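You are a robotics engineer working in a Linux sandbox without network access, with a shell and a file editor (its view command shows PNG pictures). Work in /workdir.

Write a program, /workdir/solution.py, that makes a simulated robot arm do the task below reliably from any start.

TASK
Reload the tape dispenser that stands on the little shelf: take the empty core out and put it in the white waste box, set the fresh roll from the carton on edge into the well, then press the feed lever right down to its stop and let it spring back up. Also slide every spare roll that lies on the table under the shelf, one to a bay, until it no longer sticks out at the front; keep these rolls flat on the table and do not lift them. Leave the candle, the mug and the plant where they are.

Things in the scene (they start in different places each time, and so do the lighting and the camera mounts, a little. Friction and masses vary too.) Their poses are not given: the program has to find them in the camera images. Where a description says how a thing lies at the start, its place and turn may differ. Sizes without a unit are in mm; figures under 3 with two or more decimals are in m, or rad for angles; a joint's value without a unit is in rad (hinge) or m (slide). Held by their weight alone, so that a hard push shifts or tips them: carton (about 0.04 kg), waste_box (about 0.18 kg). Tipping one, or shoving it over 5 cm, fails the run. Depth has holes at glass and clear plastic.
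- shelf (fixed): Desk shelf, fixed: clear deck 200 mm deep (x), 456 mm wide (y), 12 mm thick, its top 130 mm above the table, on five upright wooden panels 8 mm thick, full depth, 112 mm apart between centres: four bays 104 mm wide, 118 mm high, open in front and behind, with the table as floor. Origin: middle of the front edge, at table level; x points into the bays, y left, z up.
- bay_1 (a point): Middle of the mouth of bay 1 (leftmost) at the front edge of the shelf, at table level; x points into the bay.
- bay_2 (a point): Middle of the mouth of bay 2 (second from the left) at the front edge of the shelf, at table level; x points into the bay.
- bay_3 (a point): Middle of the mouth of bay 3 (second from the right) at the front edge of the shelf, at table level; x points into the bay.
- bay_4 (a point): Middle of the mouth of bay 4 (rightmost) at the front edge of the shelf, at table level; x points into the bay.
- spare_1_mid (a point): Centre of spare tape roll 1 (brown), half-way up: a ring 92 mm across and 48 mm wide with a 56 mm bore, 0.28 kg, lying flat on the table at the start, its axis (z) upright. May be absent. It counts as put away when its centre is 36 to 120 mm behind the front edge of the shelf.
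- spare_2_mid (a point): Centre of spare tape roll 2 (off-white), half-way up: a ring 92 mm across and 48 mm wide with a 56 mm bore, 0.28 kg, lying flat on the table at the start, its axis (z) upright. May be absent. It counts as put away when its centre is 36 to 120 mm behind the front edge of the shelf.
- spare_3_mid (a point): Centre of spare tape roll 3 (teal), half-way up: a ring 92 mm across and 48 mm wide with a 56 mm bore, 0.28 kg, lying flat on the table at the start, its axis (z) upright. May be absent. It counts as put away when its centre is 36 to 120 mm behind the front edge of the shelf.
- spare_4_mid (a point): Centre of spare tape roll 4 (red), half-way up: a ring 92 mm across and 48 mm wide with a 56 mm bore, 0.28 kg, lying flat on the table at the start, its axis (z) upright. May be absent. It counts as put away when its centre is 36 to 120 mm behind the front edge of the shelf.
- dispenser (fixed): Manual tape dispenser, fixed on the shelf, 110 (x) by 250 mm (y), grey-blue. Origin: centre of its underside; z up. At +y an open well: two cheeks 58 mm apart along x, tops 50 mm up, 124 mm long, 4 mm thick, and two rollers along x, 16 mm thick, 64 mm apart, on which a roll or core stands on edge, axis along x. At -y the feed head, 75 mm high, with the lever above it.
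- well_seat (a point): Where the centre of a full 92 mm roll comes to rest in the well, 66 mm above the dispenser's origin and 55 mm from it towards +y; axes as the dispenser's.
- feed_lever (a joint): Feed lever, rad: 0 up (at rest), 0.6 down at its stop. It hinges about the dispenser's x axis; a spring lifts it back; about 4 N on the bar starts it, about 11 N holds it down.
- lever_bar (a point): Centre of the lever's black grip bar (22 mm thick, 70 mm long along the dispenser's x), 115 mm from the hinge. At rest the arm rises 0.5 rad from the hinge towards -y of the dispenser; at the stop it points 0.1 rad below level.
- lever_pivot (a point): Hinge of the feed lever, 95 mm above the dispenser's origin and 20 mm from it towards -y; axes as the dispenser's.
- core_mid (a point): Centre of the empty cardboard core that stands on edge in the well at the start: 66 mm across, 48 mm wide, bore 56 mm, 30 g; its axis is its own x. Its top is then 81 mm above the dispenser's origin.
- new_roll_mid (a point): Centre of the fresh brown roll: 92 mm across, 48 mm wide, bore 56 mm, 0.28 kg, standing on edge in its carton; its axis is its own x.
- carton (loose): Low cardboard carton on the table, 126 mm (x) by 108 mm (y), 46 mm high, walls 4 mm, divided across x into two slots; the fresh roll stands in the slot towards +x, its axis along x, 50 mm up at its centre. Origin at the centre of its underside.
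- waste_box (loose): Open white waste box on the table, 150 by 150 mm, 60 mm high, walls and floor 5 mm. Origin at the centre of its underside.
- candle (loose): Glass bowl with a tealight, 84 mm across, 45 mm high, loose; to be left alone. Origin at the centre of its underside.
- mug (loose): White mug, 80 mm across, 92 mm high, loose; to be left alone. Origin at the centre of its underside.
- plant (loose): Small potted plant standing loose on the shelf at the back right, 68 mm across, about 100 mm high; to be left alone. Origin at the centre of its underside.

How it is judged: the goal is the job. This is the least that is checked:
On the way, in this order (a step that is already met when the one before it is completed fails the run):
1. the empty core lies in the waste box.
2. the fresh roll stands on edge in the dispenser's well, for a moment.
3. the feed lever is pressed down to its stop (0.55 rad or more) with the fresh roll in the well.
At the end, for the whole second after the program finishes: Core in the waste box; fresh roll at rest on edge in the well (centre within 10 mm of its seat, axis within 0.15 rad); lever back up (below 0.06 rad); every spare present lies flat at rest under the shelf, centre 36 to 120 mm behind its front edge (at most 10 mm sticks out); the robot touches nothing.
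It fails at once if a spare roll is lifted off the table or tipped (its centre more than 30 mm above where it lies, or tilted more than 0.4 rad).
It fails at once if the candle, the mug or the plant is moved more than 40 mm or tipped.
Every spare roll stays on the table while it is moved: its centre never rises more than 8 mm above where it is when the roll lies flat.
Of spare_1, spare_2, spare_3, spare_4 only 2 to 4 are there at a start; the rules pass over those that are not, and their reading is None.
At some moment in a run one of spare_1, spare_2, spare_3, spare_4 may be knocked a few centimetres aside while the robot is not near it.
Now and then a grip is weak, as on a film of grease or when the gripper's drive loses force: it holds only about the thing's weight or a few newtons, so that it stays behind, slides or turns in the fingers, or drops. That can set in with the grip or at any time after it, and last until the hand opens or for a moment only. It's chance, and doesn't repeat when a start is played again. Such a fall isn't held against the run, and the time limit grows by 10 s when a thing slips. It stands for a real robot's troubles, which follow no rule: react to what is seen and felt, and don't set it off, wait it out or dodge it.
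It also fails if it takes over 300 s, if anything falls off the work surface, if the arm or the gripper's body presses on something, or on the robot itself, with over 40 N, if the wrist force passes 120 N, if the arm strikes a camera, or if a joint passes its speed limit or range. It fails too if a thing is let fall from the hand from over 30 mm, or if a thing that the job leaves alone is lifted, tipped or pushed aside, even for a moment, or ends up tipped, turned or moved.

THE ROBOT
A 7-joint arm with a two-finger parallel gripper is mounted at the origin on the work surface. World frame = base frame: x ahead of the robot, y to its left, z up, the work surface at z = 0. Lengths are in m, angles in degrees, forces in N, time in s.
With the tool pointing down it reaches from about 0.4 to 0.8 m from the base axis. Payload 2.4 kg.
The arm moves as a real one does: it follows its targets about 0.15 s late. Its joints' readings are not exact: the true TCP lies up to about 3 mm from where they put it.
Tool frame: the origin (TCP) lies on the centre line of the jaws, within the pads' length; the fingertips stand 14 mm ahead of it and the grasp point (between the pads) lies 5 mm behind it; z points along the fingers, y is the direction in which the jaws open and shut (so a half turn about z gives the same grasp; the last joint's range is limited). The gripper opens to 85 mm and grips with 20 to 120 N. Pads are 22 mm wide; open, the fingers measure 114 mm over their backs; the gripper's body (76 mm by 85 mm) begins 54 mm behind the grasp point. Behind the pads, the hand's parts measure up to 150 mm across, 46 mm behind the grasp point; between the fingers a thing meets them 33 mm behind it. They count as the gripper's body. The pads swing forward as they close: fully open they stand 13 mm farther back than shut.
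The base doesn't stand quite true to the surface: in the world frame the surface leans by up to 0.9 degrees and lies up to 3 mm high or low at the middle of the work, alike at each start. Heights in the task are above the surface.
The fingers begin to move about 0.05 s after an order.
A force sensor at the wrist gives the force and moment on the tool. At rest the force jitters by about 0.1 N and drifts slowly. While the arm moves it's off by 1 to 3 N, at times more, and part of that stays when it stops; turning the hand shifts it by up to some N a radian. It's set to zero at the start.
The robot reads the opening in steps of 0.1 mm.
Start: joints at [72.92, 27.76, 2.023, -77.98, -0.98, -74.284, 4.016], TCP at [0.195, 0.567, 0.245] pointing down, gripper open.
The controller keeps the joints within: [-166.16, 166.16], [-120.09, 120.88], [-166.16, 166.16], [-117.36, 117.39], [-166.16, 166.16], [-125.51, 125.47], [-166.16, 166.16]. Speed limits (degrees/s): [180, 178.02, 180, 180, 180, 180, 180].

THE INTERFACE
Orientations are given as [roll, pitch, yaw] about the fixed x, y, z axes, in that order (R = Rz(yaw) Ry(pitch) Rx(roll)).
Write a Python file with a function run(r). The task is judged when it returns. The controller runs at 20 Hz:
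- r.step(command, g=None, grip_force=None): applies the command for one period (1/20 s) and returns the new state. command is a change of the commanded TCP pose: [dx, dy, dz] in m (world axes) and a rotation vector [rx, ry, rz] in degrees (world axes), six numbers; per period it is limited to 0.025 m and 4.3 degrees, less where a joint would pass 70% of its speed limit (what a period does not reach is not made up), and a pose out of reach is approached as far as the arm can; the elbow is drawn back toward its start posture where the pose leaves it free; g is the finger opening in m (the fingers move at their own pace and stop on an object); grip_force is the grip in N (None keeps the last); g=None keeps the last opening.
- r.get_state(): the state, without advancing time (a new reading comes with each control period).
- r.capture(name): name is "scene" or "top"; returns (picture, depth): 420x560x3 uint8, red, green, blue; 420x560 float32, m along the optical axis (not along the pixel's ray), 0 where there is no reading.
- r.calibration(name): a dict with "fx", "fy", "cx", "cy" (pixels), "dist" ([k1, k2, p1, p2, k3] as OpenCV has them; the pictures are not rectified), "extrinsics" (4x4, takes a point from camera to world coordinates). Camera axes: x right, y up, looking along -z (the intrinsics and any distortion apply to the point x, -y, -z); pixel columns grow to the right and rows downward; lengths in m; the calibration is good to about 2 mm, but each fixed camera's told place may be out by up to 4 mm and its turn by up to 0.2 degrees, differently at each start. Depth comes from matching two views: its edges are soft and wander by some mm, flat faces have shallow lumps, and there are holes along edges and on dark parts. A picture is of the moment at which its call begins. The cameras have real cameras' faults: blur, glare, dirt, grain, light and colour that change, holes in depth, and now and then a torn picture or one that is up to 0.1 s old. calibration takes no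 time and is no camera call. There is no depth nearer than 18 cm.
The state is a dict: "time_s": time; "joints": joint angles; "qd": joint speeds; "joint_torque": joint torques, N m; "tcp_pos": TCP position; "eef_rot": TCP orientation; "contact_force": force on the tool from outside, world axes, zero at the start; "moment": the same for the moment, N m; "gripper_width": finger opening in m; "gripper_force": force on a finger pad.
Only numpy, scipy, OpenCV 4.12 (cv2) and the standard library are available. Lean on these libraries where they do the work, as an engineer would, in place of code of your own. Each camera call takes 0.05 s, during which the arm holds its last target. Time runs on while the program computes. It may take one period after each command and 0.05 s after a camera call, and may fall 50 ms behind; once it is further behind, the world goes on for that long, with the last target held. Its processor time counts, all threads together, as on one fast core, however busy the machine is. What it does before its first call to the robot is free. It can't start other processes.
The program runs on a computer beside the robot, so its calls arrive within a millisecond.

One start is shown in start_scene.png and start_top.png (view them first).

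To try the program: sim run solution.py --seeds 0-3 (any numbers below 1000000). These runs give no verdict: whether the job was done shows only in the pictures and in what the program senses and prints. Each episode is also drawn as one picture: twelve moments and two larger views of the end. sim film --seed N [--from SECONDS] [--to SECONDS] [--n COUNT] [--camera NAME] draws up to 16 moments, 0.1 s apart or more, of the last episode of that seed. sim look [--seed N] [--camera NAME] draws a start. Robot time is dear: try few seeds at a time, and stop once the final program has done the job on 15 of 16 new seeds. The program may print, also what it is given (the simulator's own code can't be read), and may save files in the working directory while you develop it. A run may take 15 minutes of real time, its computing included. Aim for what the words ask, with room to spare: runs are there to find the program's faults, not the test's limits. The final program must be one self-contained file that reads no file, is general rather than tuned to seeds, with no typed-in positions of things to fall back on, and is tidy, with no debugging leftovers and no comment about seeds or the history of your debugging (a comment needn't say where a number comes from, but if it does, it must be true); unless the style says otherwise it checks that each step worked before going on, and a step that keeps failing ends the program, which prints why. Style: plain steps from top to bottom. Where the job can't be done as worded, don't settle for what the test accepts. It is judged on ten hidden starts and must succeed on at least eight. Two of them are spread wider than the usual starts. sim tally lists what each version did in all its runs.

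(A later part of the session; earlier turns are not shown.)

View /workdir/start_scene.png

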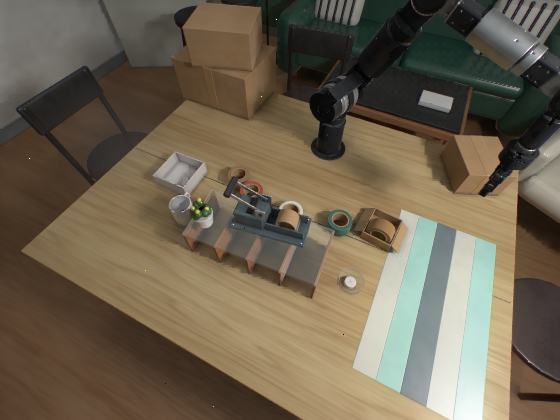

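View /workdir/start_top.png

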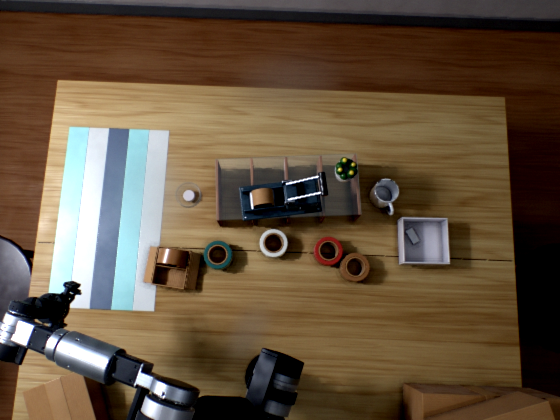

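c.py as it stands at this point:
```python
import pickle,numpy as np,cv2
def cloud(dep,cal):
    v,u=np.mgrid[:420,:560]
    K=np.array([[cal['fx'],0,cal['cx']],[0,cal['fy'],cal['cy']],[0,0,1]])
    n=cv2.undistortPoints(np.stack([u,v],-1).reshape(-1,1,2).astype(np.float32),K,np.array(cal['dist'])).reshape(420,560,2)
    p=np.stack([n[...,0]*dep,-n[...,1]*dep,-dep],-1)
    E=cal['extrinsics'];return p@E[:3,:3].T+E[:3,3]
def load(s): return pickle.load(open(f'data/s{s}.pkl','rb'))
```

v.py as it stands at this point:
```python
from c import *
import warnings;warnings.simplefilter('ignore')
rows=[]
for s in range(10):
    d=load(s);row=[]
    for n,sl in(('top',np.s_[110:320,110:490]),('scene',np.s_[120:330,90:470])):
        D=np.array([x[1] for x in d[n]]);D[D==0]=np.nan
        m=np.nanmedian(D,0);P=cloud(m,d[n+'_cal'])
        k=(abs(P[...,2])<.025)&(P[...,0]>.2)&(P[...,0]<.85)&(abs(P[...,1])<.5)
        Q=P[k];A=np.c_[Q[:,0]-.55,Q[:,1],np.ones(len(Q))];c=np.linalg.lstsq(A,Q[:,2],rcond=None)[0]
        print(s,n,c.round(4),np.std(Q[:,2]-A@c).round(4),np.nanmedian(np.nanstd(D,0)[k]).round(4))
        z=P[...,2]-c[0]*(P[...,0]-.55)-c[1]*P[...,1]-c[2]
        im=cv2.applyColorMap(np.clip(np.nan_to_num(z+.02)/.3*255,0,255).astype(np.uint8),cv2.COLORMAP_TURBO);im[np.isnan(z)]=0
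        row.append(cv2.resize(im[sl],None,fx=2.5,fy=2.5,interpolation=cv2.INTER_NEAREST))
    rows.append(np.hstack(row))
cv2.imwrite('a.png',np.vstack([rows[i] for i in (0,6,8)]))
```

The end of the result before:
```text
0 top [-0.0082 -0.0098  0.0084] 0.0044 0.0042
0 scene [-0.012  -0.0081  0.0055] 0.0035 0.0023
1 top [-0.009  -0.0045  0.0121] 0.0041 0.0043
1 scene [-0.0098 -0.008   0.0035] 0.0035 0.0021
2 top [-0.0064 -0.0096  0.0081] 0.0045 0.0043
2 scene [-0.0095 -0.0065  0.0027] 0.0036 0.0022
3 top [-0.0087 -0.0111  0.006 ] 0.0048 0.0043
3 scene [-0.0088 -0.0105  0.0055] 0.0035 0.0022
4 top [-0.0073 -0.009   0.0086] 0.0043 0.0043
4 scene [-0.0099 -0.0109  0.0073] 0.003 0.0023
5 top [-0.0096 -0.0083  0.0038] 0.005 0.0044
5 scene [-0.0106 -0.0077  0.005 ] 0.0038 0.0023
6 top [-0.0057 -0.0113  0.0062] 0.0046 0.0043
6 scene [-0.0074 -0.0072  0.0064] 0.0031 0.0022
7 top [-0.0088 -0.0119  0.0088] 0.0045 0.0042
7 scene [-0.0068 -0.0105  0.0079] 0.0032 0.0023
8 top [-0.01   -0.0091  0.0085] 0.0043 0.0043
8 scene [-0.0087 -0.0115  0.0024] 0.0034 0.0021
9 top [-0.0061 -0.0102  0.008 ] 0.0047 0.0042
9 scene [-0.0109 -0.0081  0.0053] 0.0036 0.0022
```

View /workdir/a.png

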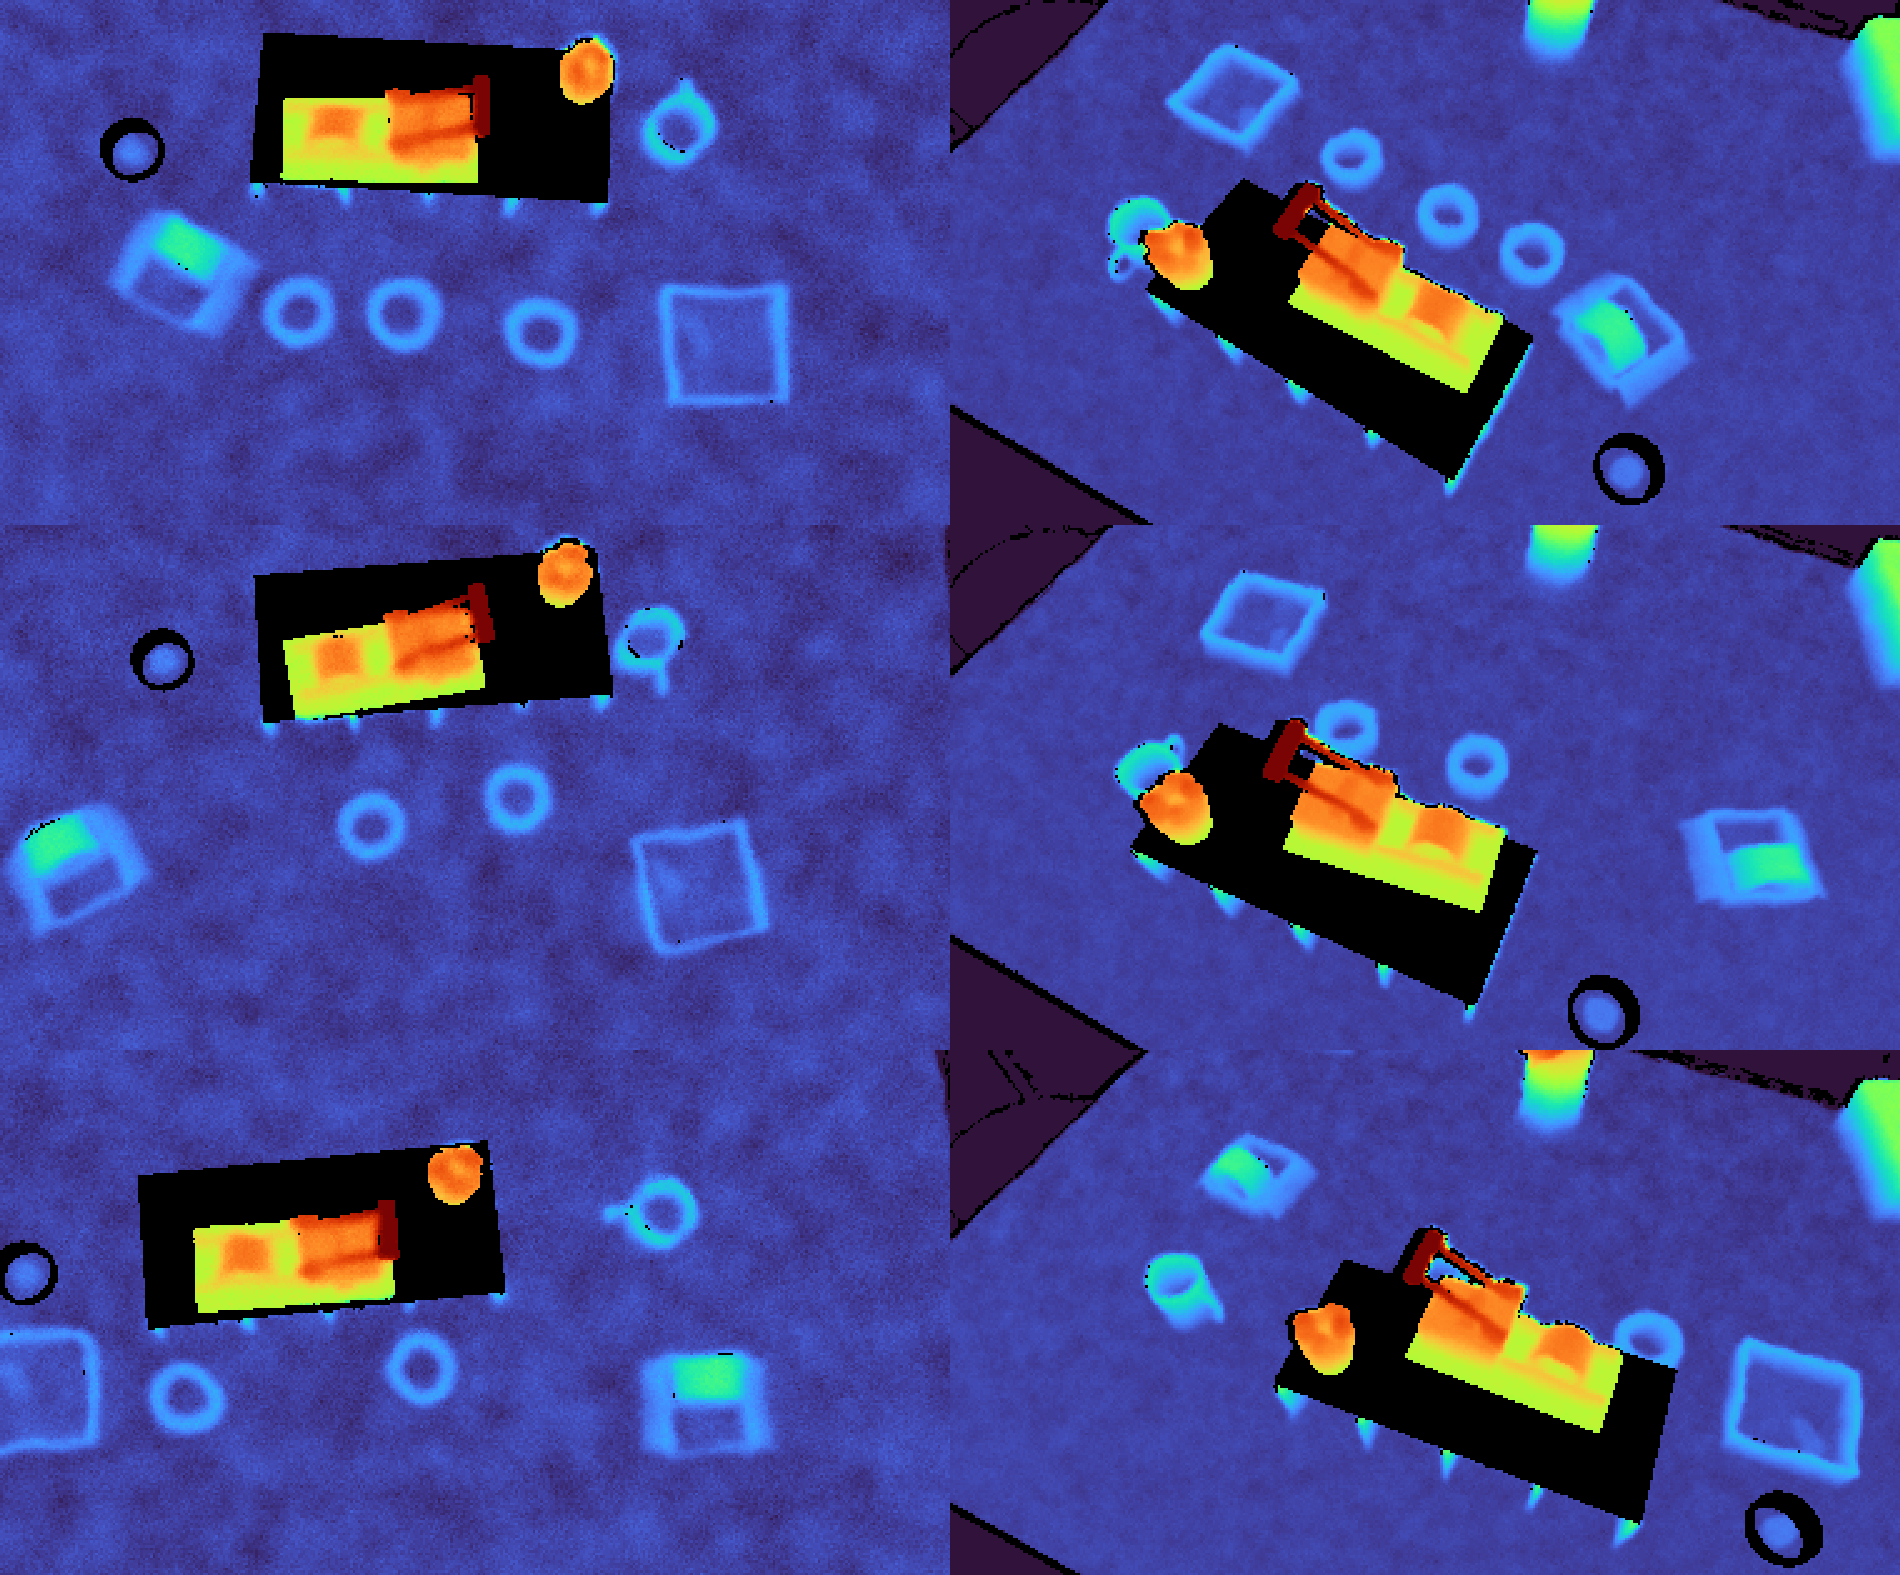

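```bash
cd /workdir; cat > ex.py <<'E'
import numpy as np,pickle
from scipy.spatial.transform import Rotation as R
def run(r):
    L=[];s=r.get_state();c=[s['tcp_pos'].copy(),R.from_euler('xyz',s['eef_rot'],degrees=True)]
    def st(p,q,g=None):
        s=r.step(np.r_[p-c[0],(q*c[1].inv()).as_rotvec(degrees=True)],g);c[0]=p;c[1]=q;L.append((p,q.as_quat(),s));return s
    def go(p,yaw,tilt,T,g=None):
        q=R.from_euler('z',yaw,degrees=True)*R.from_euler('y',-tilt,degrees=True)*R.from_euler('x',180,degrees=True)
        p0,q0=c;p=np.array(p);w=(q*q0.inv()).as_rotvec();n=int(T*20)
        for i in range(1,n+9):
            u=min(1,i/n);u=u*u*(3-2*u);s=st(p0+u*(p-p0),R.from_rotvec(u*w)*q0,g)
        print(p,yaw,tilt,'err',((s['tcp_pos']-p)*1e3).round(1),s['eef_rot'].round(1),s['joints'].round(0),s['contact_force'].round(1),s['gripper_width'],s['gripper_force'])
    go([.3,.55,.1],60,0,1.5,0);go([.3,.55,.025],60,0,1)
    for i in range(80):
        s=st(c[0]-[0,0,.0004],c[1])
        if i>15:print(round(c[0][2]*1e3,1),round(s['tcp_pos'][2]*1e3,2),s['contact_force'].round(1))
        if s['contact_force'][2]>15:break
    go([.3,.55,.35],60,0,2);go([.5,0,.35],0,0,2.5);go([.5,0,.35],90,0,2);go([.5,0,.35],-90,0,4);go([.5,0,.35],0,0,2)
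    go([.48,0,.15],0,0,2);go([.48,0,.15],0,20,1);go([.48,0,.15],0,40,1);go([.48,0,.15],0,0,2);go([.33,0,.15],0,0,2);go([.48,0,.15],0,0,2)
    pickle.dump(L,open('data/ex.pkl','wb'))
E
sim run ex.py --seeds 4
cat > k.py <<'E'
import pickle,numpy as np
from scipy.spatial.transform import Rotation as R
L=pickle.load(open('data/ex.pkl','rb'))
A=[];b=[];e=[]
for _,_,s in L:
    M=R.identity();cols=[[0,0,1]]
    for i,(a,sg) in enumerate(zip('zyzyzyz',[1,1,1,-1,1,-1,1])):
        M=M*R.from_euler(a,sg*s['joints'][i],degrees=True)
        if i%2: cols+= [M.apply([0,0,1]),M.apply([1,0,0])]
    A.append(np.array(cols).T);b.append(s['tcp_pos']);e.append((M.inv()*R.from_euler('xyz',s['eef_rot'],degrees=True)).as_rotvec(degrees=True))
A=np.vstack(A);b=np.hstack(b);x=np.linalg.lstsq(A,b,rcond=None)[0];print(x,np.std(A@x-b),np.array(e)[::80].round(1))
E
python3 k.py
```

```bash
cd /workdir; cat > v.py <<'E'
from c import *
rows=[]
for s in (3,6):
    d=load(s)
    for n,sl in(('top',np.s_[115:205,205:375]),('scene',np.s_[175:325,160:335])):
        D=np.array([x[1] for x in d[n]]);h=(D==0).mean(0)
        im=np.mean([x[0] for x in d[n]],0)[...,::-1];im=(255*(im/255)**.7).astype(np.uint8)
        a=cv2.resize(im[sl],(900,int(900*im[sl].shape[0]/im[sl].shape[1])),interpolation=cv2.INTER_CUBIC)
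        b=cv2.resize(np.dstack([255-h*255]*3).astype(np.uint8)[sl],a.shape[1::-1],interpolation=cv2.INTER_NEAREST)
        rows.append(np.hstack([a,b]))
cv2.imwrite('a.png',np.vstack(rows[:3]))
E
python3 v.py
```

View /workdir/a.png

```text
seed 4: ran (33.55 s)
  peaks (forces smoothed over 0.04 s; joint_speed as a share of its limit): {'wrist_N': 21.01, 'joint_speed': 0.7}
  printed:
    [0.3  0.55 0.1 ] 60 0 err [0.1 0.3 1. ] [-1.8e+02 -1.0e-01  6.0e+01] [ 65.  39.  -0. -82.   0. -59.   4.] [-0.2  0.4 -0. ] 0.0 0.0
    [0.3   0.55  0.025] 60 0 err [0.2 0.4 1.1] [ 1.8e+02 -1.0e-01  6.0e+01] [ 64.  44.   1. -84.  -1. -51.   5.] [0.  0.3 0.4] 0.0 0.0
    18.2 20.27 [-0.1  0.3  0.1]
    17.8 19.87 [0.1 0.3 0.2]
    17.4 19.47 [0.1 0.3 0. ]
    17.0 19.07 [ 0.1  0.2 -0.2]
    16.6 18.67 [0.  0.2 0. ]
    16.2 18.27 [0.  0.3 0.2]
    15.8 17.87 [0.  0.3 0.1]
    15.4 17.47 [ 0.2  0.4 -0. ]
    15.0 17.07 [ 0.1  0.5 -0.1]
    14.6 16.67 [ 0.   0.5 -0.1]
    14.2 16.27 [0.2 0.5 0.1]
    13.8 15.87 [0.2 0.3 0.1]
    13.4 15.47 [0.2 0.4 0.3]
    13.0 15.07 [0.1 0.2 0.3]
    12.6 14.67 [0.2 0.4 0.3]
    12.2 14.27 [0.3 0.4 0. ]
    11.8 13.87 [0.  0.6 0.2]
    11.4 13.47 [0.1 0.6 0.1]
    11.0 13.07 [ 0.2  0.7 -0.1]
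    10.6 12.67 [ 0.1  0.8 -0.1]
    10.2 12.51 [-1.2 -0.1  8.2]
    9.8 12.51 [-1.3 -0.6  8.2]
    9.4 12.48 [-2.  -1.5 10.9]
    9.0 12.45 [-2.6 -1.9 14.5]
    8.6 12.43 [-3.1 -2.7 17.1]
    [0.3  0.55 0.35] 60 0 err [0.1 0.2 0.8] [ 1.8e+02 -1.0e-01  6.0e+01] [ 62.  29.   5. -61.  -2. -90.   6.] [ 0.   0.5 -0.4] 0.0 0.0
    [0.5  0.   0.35] 0 0 err [0.8 1.1 1.2] [-1.8e+02 -2.0e-01  1.0e-01] [ 17.  16. -17. -81.   5. -84.   0.] [0.  2.2 0.1] 0.0 0.0
    [0.5  0.   0.35] 90 0 err [0.1 0.4 1. ] [-1.8e+02 -1.0e-01  9.0e+01] [  5.  13.  -1. -84.   0. -84. -86.] [ 0.5 -0.3  0.2] 0.0 0.0
    [0.5  0.   0.35] -90 0 err [0.3 0.3 1. ] [-1.8e+02 -1.0e-01 -9.0e+01] [ 14.  15. -12. -82.   3. -84.  92.] [2.7 2.6 0. ] 0.0 0.0
    [0.5  0.   0.35] 0 0 err [-0.1  0.1  1. ] [ 1.8e+02 -1.0e-01 -0.0e+00] [  4.  12.   1. -84.  -0. -83.   4.] [ 0.1  2.2 -0.1] 0.0 0.0
    [0.48 0.   0.15] 0 0 err [0.3 0.3 1.2] [-1.8e+02 -1.0e-01 -0.0e+00] [   7.   20.   -3. -105.    1.  -55.    3.] [0.4 2.5 0.2] 0.0 0.0
    [0.48 0.   0.15] 0 20 err [-0.   0.6  1. ] [-180.   -20.1    0. ] [  27.   15.  -25. -117.   10.  -29.   -3.] [-0.1  2.1 -0.7] 0.0 0.0
    [0.48 0.   0.15] 0 40 err [-4.  -5.2 -9.1] [-179.1  -31.7   -1.9] [  57.   57.  -82. -117.   94.  -53.  -67.] [-0.1  2.1 -1. ] 0.0 0.0
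    [0.48 0.   0.15] 0 0 err [-4.2 -6.4 -9.1] [179.5   8.3  -1.7] [ 37.  49. -56. -89.  39. -74. -25.] [0.4 2.2 0.5] 0.0 0.0
    [0.33 0.   0.15] 0 0 err [-4.2 -6.1 -9.4] [179.5   8.3  -1.7] [  46.   25.  -49. -114.   21.  -60.  -12.] [ 0.3  2.1 -0. ] 0.0 0.0
    [0.48 0.   0.15] 0 0 err [-4.1 -5.8 -9.1] [179.5   8.3  -1.7] [ 23.  33. -27. -94.  15. -66.  -7.] [-0.   1.9  0. ] 0.0 0.0
seed 4 drawn, picture: /workdir/pics/film_11_4.png
1 run
[ 0.27603172  0.49947711 -0.02665634  0.4172649   0.10571763  0.2691885
 -0.00671516] 0.023325160679239853 [[ -0.   0. 180.]
 [ -0.   0. 180.]
 [  0.  -0. 180.]
 [ -0.  -0. 180.]
 [ -0.   0. 180.]
 [  0.   0. 180.]
 [ -0.   0. 180.]
 [ -0.   0. 180.]
 [  0.   0. 180.]]
```

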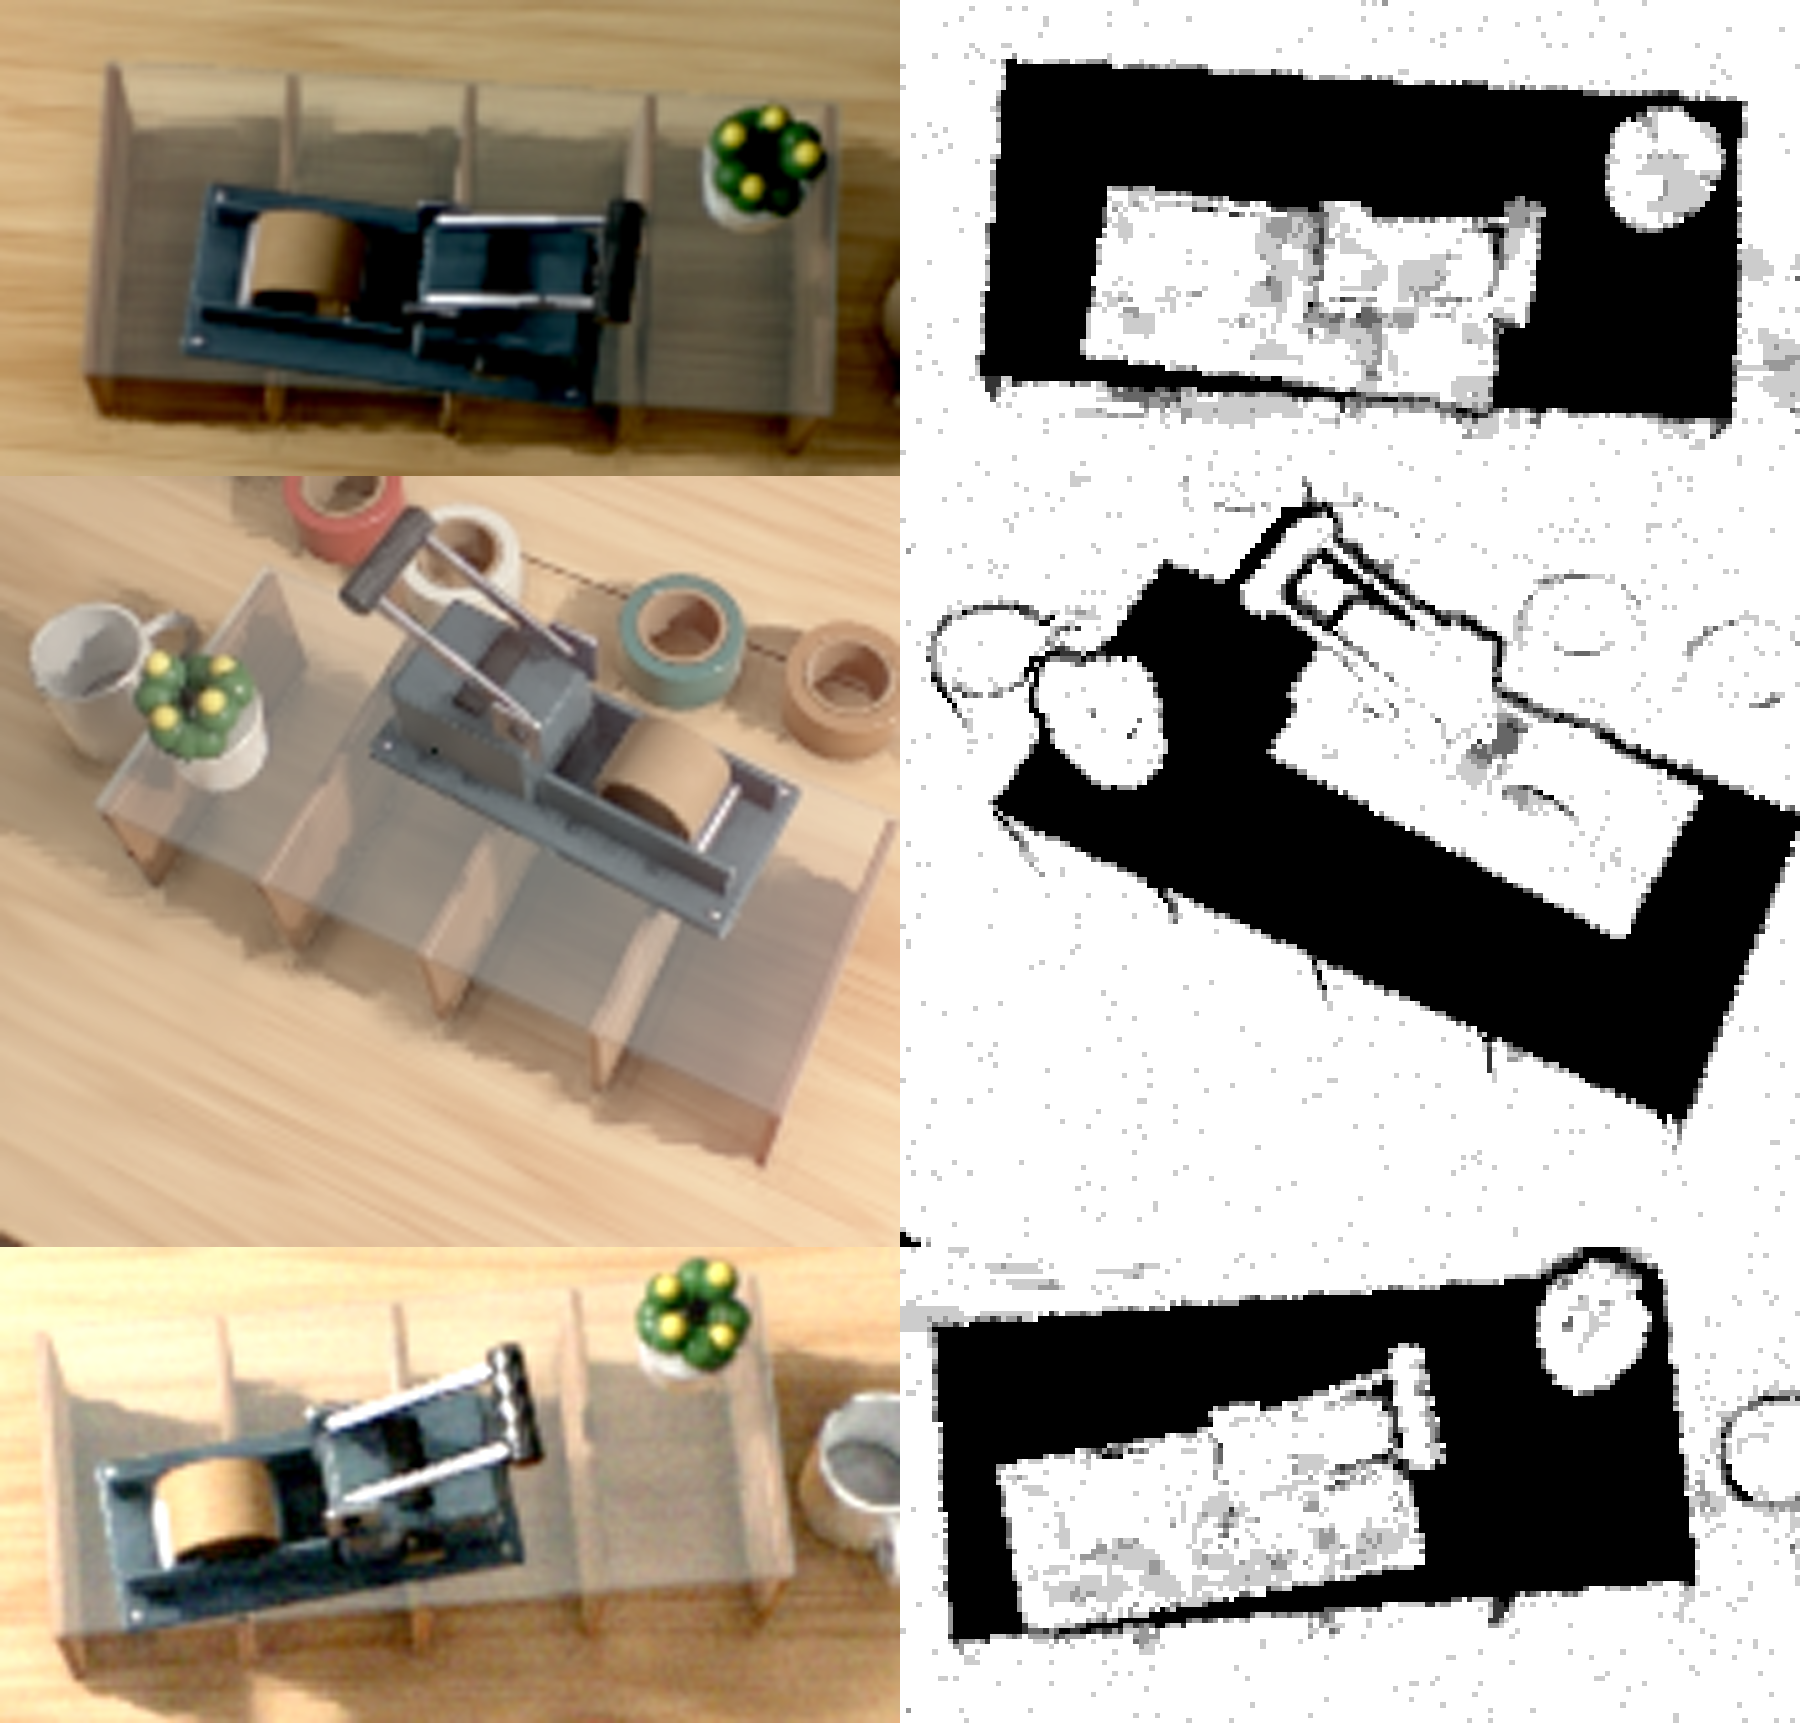

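```bash
cd /workdir; cat > k.py <<'E'
import pickle,numpy as np
from scipy.spatial.transform import Rotation as R
np.set_printoptions(suppress=True,precision=4)
L=pickle.load(open('data/ex.pkl','rb'))
A=[];b=[];e=[]
for _,_,s in L:
    M=R.identity();cols=[[0,0,1]]
    for i,(a,sg) in enumerate(zip('zyzyzyz',[1,1,1,-1,1,-1,1])):
        M=M*R.from_euler(a,sg*s['joints'][i],degrees=True)
        cols+= [M.apply([0,0,1]),M.apply([1,0,0])] if i%2 else [M.apply([1,0,0]),M.apply([0,1,0])]
    A.append(np.array(cols).T);b.append(s['tcp_pos'])
A=np.vstack(A);b=np.hstack(b);x=np.linalg.lstsq(A,b,rcond=None)[0];print(x[0],x[1:].reshape(-1,2),np.std(A@x-b))
E
python3 k.py
cat > p1.py <<'E'
"""Reload the tape dispenser and slide the spare rolls under the shelf.

All positions are in the table frame: the world frame, levelled so that z is the height above the table.
"""
import itertools

import cv2
import numpy as np
from scipy import ndimage, optimize, sparse
from scipy.spatial.transform import Rotation

# Sizes of the things, m.
ROLL_R, CORE_R, BORE_R, ROLL_W = 0.046, 0.033, 0.028, 0.048
DECK_DEPTH, DECK_WIDTH, DECK_UNDER, DECK_TOP = 0.200, 0.456, 0.118, 0.130
BAY_Y = (0.168, 0.056, -0.056, -0.168)
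PLATE_X, PLATE_Y, PLATE_THICK = 0.110, 0.250, 0.008
WELL_Y, CORE_SEAT, ROLL_SEAT = 0.055, DECK_TOP + 0.048, DECK_TOP + 0.066
PIVOT_Y, PIVOT_Z, LEVER_ARM, BAR_R = -0.020, DECK_TOP + 0.095, 0.115, 0.011
LEVER_RISE, LEVER_STOP = 0.5, 0.6
BOX_SIDE, BOX_FLOOR, BOX_HEIGHT = 0.150, 0.005, 0.060

# The height map covers the part of the table that the arm can work on.
CELL = 0.002
MAP_X, MAP_Y = np.arange(0.16, 0.96, CELL), np.arange(-0.66, 0.66, CELL)
GRID = np.stack(np.meshgrid(MAP_X, MAP_Y, indexing="ij"), axis=-1)
UP = np.array([0.0, 0.0, 1.0])


class Failure(Exception):
    """A step that cannot be completed."""


class Frame:
    """A place and a turn (rad) on the table."""

    def __init__(self, x, y, yaw):
        self.xy, self.yaw = np.array([x, y]), yaw
        self.axes = np.array([[np.cos(yaw), np.sin(yaw)], [-np.sin(yaw), np.cos(yaw)]])
        self.ahead, self.left = np.c_[self.axes, [0.0, 0.0]]

    def point(self, x, y, z=0.0):
        return np.r_[self.xy + np.array([x, y]) @ self.axes, z]

    def local(self, points):
        return (np.asarray(points)[..., :2] - self.xy) @ self.axes.T

    def distance(self, points, x_range, y_range):
        """Signed distance of points from a rectangle in this frame, negative inside."""
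        low, high = np.array([x_range, y_range]).T
        local = self.local(points)
        beyond = np.maximum(low - local, local - high)
        return np.linalg.norm(np.maximum(beyond, 0), axis=-1) + np.minimum(beyond.max(axis=-1), 0)


def at(xy, z):
    return np.array([xy[0], xy[1], z])


def gap(a, b):
    return np.linalg.norm(np.asarray(a)[..., :2] - np.asarray(b)[..., :2], axis=-1)


# ---------------------------------------------------------------- seeing

class Camera:
    """One fixed depth camera."""

    def __init__(self, r, name):
        self.r, self.name = r, name
        cal = r.calibration(name)
        matrix = np.array([[cal["fx"], 0, cal["cx"]], [0, cal["fy"], cal["cy"]], [0, 0, 1]])
        pixels = np.mgrid[:420, :560][::-1].reshape(2, -1).T.astype(np.float32)
        flat = cv2.undistortPoints(pixels[:, None], matrix, np.asarray(cal["dist"], float)).reshape(420, 560, 2)
        pose = np.asarray(cal["extrinsics"])
        self.rays = np.dstack([flat[..., 0], -flat[..., 1], -np.ones((420, 560))]) @ pose[:3, :3].T
        self.origin = pose[:3, 3].copy()
        self.depth = None

    def shoot(self, count):
        """Take the median depth of several pictures; NaN where most of them have a hole."""
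        stack = np.array([self.r.capture(self.name)[1] for _ in range(count)])
        seen = (stack > 0).sum(axis=0)
        stack = np.sort(np.where(stack > 0, stack, np.nan), axis=0)
        middle = np.take_along_axis(stack, np.stack([(seen - 1) // 2, seen // 2]), axis=0).mean(axis=0)
        self.depth = np.where(2 * seen > count, middle, np.nan)

    def points(self):
        return self.origin + self.rays * self.depth[..., None]

    def table_plane(self):
        """(a, b, c) of the table's surface z = a x + b y + c."""
        p = self.points()[::2, ::2].reshape(-1, 3)
        p = p[(abs(p[:, 2]) < 0.03) & (abs(p[:, 0] - MAP_X.mean()) < 0.35) & (abs(p[:, 1]) < 0.55)]
        terms, keep = np.c_[p[:, :2], np.ones(len(p))], np.ones(len(p), bool)
        for _ in range(4):
            plane = np.linalg.lstsq(terms[keep], p[keep, 2], rcond=None)[0]
            error = p[:, 2] - terms @ plane
            keep = abs(error) < 2.5 * error[keep].std()
        return plane

    def on_level(self, rays, z):
        """Where rays cross the level z."""
        return self.origin[:2] + rays[..., :2] * (z - self.origin[2]) / rays[..., 2:]

    def deck_hole(self):
        """The pixels in which the clear deck leaves no depth."""
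        xy = self.on_level(self.rays, DECK_TOP)
        hole = np.isnan(self.depth) & (xy[..., 0] > 0.35) & (xy[..., 0] < MAP_X[-1]) & (abs(xy[..., 1]) < 0.5)
        labels, count = ndimage.label(ndimage.binary_opening(hole, np.ones((5, 5))))
        if count == 0:
            raise Failure(f"the {self.name} camera does not see the shelf")
        body = labels == 1 + np.bincount(labels.ravel())[1:].argmax()
        return ndimage.binary_dilation(body, iterations=2, mask=hole)

    def hole_edge(self, hole):
        """Rays along the border between a hole and the pixels that have depth, and rays just inside the hole."""
        inner, outer = [], []
        for shift, axis in itertools.product((1, -1), (0, 1)):
            border = hole & np.roll(np.isfinite(self.depth), shift, axis)
            inner.append(self.rays[border])
            outer.append(self.rays[np.roll(border, -shift, axis)])
        return (np.vstack(inner) + np.vstack(outer)) / 2

    def outline_error(self, rays, frame, x_range, y_range, z_range):
        """How far rays pass from the outline of a slab."""
        return np.minimum(*(frame.distance(self.on_level(rays, z), x_range, y_range) for z in z_range))
E
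cat > t1.py <<'E'
from p1 import *
from c import load
np.set_printoptions(suppress=True,precision=1,linewidth=200)
class Fake:
    def __init__(s,d): s.d=d;s.i=0
    def calibration(s,n): return s.d[n+'_cal']
    def capture(s,n): s.i+=1;return s.d[n][s.i%len(s.d[n])]
if __name__=='__main__':
  for s in range(10):
    r=Fake(load(s));cs=[Camera(r,n) for n in('top','scene')]
    for c in cs:c.shoot(5)
    pl=[c.table_plane() for c in cs];p=np.mean(pl,0)
    Rm=Rotation.align_vectors([UP],[[-p[0],-p[1],1]])[0].as_matrix()
    for c in cs:
        c.rays=c.rays@Rm.T;c.origin=Rm@c.origin; h=c.table_plane()@[.55,0,1]; c.origin[2]-=.0065
        hole=c.deck_hole();e=c.hole_edge(hole)
        (x,y),(w,l),a=cv2.minAreaRect(c.on_level(c.rays[hole],DECK_TOP).astype(np.float32));a=np.radians((a+45)%90-45)
        f=optimize.least_squares(lambda q:c.outline_error(e,Frame(*q[:3]),(-q[3],.2+q[3]),(-.228-q[4],.228+q[4]),(.118,.13)),[x-.1*np.cos(a),y-.1*np.sin(a),a,0,0],loss='cauchy',f_scale=.001)
        f=optimize.least_squares(lambda q:c.outline_error(e,Frame(*q[:3]),(-q[3],.2+q[3]),(-.228-q[4],.228+q[4]),(.118,.13)),f.x,loss='arctan',f_scale=.002)
        S=Frame(*f.x[:3]);e2=e[f.fun<-.005]
        q=np.r_[S.point(.06,.03)[:2],S.yaw]
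        for sc in(.02,.006,.002):
            g=optimize.least_squares(lambda q:c.outline_error(e2,Frame(*q[:3]),(-.055,.055),(-.125,.125),(.13,.138)),q,loss='arctan',f_scale=sc);q=g.x
        print(s,c.name[:3],'h %.1f'%(h*1e3),f.x*[1e3,1e3,57.3,1e3,1e3],(abs(f.fun)<.002).sum(),'disp',S.local(q)*1e3,'%.1f'%((q[2]-S.yaw)*57.3),(abs(g.fun)<.002).sum())
E
python3 t1.py
```

View /workdir/pics/film_11_4.png

```text
0.26758000000000065 [[ 0.      0.0764]
 [ 0.4399 -0.    ]
 [ 0.     -0.0644]
 [ 0.4066 -0.    ]
 [-0.     -0.0463]
 [ 0.3003  0.    ]
 [-0.      0.    ]] 2.344811921667652e-16
0 top h 13.7 [580.1 -36.7  -4.6   0.4   0.7] 335 disp [66.6 64.9] 7.0 95
0 sce h 10.3 [591.9 -40.9  -4.5 -21.    1.7] 306 disp [38.8 64.2] 3.2 143
1 top h 16.7 [549.4 -22.9   4.1   0.    0.4] 315 disp [59.5 38.3] -0.4 102
1 sce h 7.5 [554.3 -29.8   4.1  -0.4  -0.5] 375 disp [56.4 37.2] -1.1 160
2 top h 12.0 [ 520.8 -124.8   -3.7    0.3    0.7] 346 disp [62.6 54.5] -5.4 137
2 sce h 5.9 [ 514.3 -120.1   -3.8   -0.4   -1.4] 323 disp [58.5 52.7] -6.3 139
3 top h 9.9 [554.4 -40.5   0.7   0.4   0.6] 306 disp [58.8 39.3] -3.4 99
3 sce h 9.4 [554.  -36.    0.8  -0.2   0.4] 355 disp [55.3 37.5] -4.5 158
4 top h 13.2 [626.   19.7  -2.2   0.2   0.3] 329 disp [65.2 37.6] -2.2 72
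4 sce h 12.0 [626.9  19.   -1.9   0.4   0.7] 405 disp [55.4 35.4] -6.4 176
5 top h 8.7 [ 615.4 -103.8   -4.     0.3    0.1] 325 disp [67.7 35.3] -1.1 80
5 sce h 10.1 [ 616.8 -102.2   -3.8    0.2    1. ] 351 disp [59.  34.9] -4.6 162
6 top h 9.4 [599.6 -44.7   2.5   0.2   0.2] 331 disp [61.9 65. ] 6.3 126
6 sce h 9.7 [592.6 -41.5   2.5  -0.1   0.2] 372 disp [59.2 63.1] 5.9 162
7 top h 12.7 [613.1  73.6  -1.    0.4   0.3] 296 disp [62.4 49.2] -2.7 111
7 sce h 11.5 [616.4  76.9  -1.    0.1   0.4] 417 disp [61.3 48.9] -2.2 184
8 top h 12.9 [497.1  89.1   2.4   0.6   0.7] 328 disp [63.2 36.6] 0.3 112
8 sce h 6.6 [500.6  90.    2.6  -0.8  -0.2] 386 disp [59.5 35.8] -1.6 174
9 top h 12.1 [560.3 119.9  -2.4   0.    0.3] 333 disp [58.8 62.7] 4.9 97
9 sce h 9.1 [558.7 122.3  -2.6  -0.    0.1] 416 disp [56.8 62.8] 4.3 189
```

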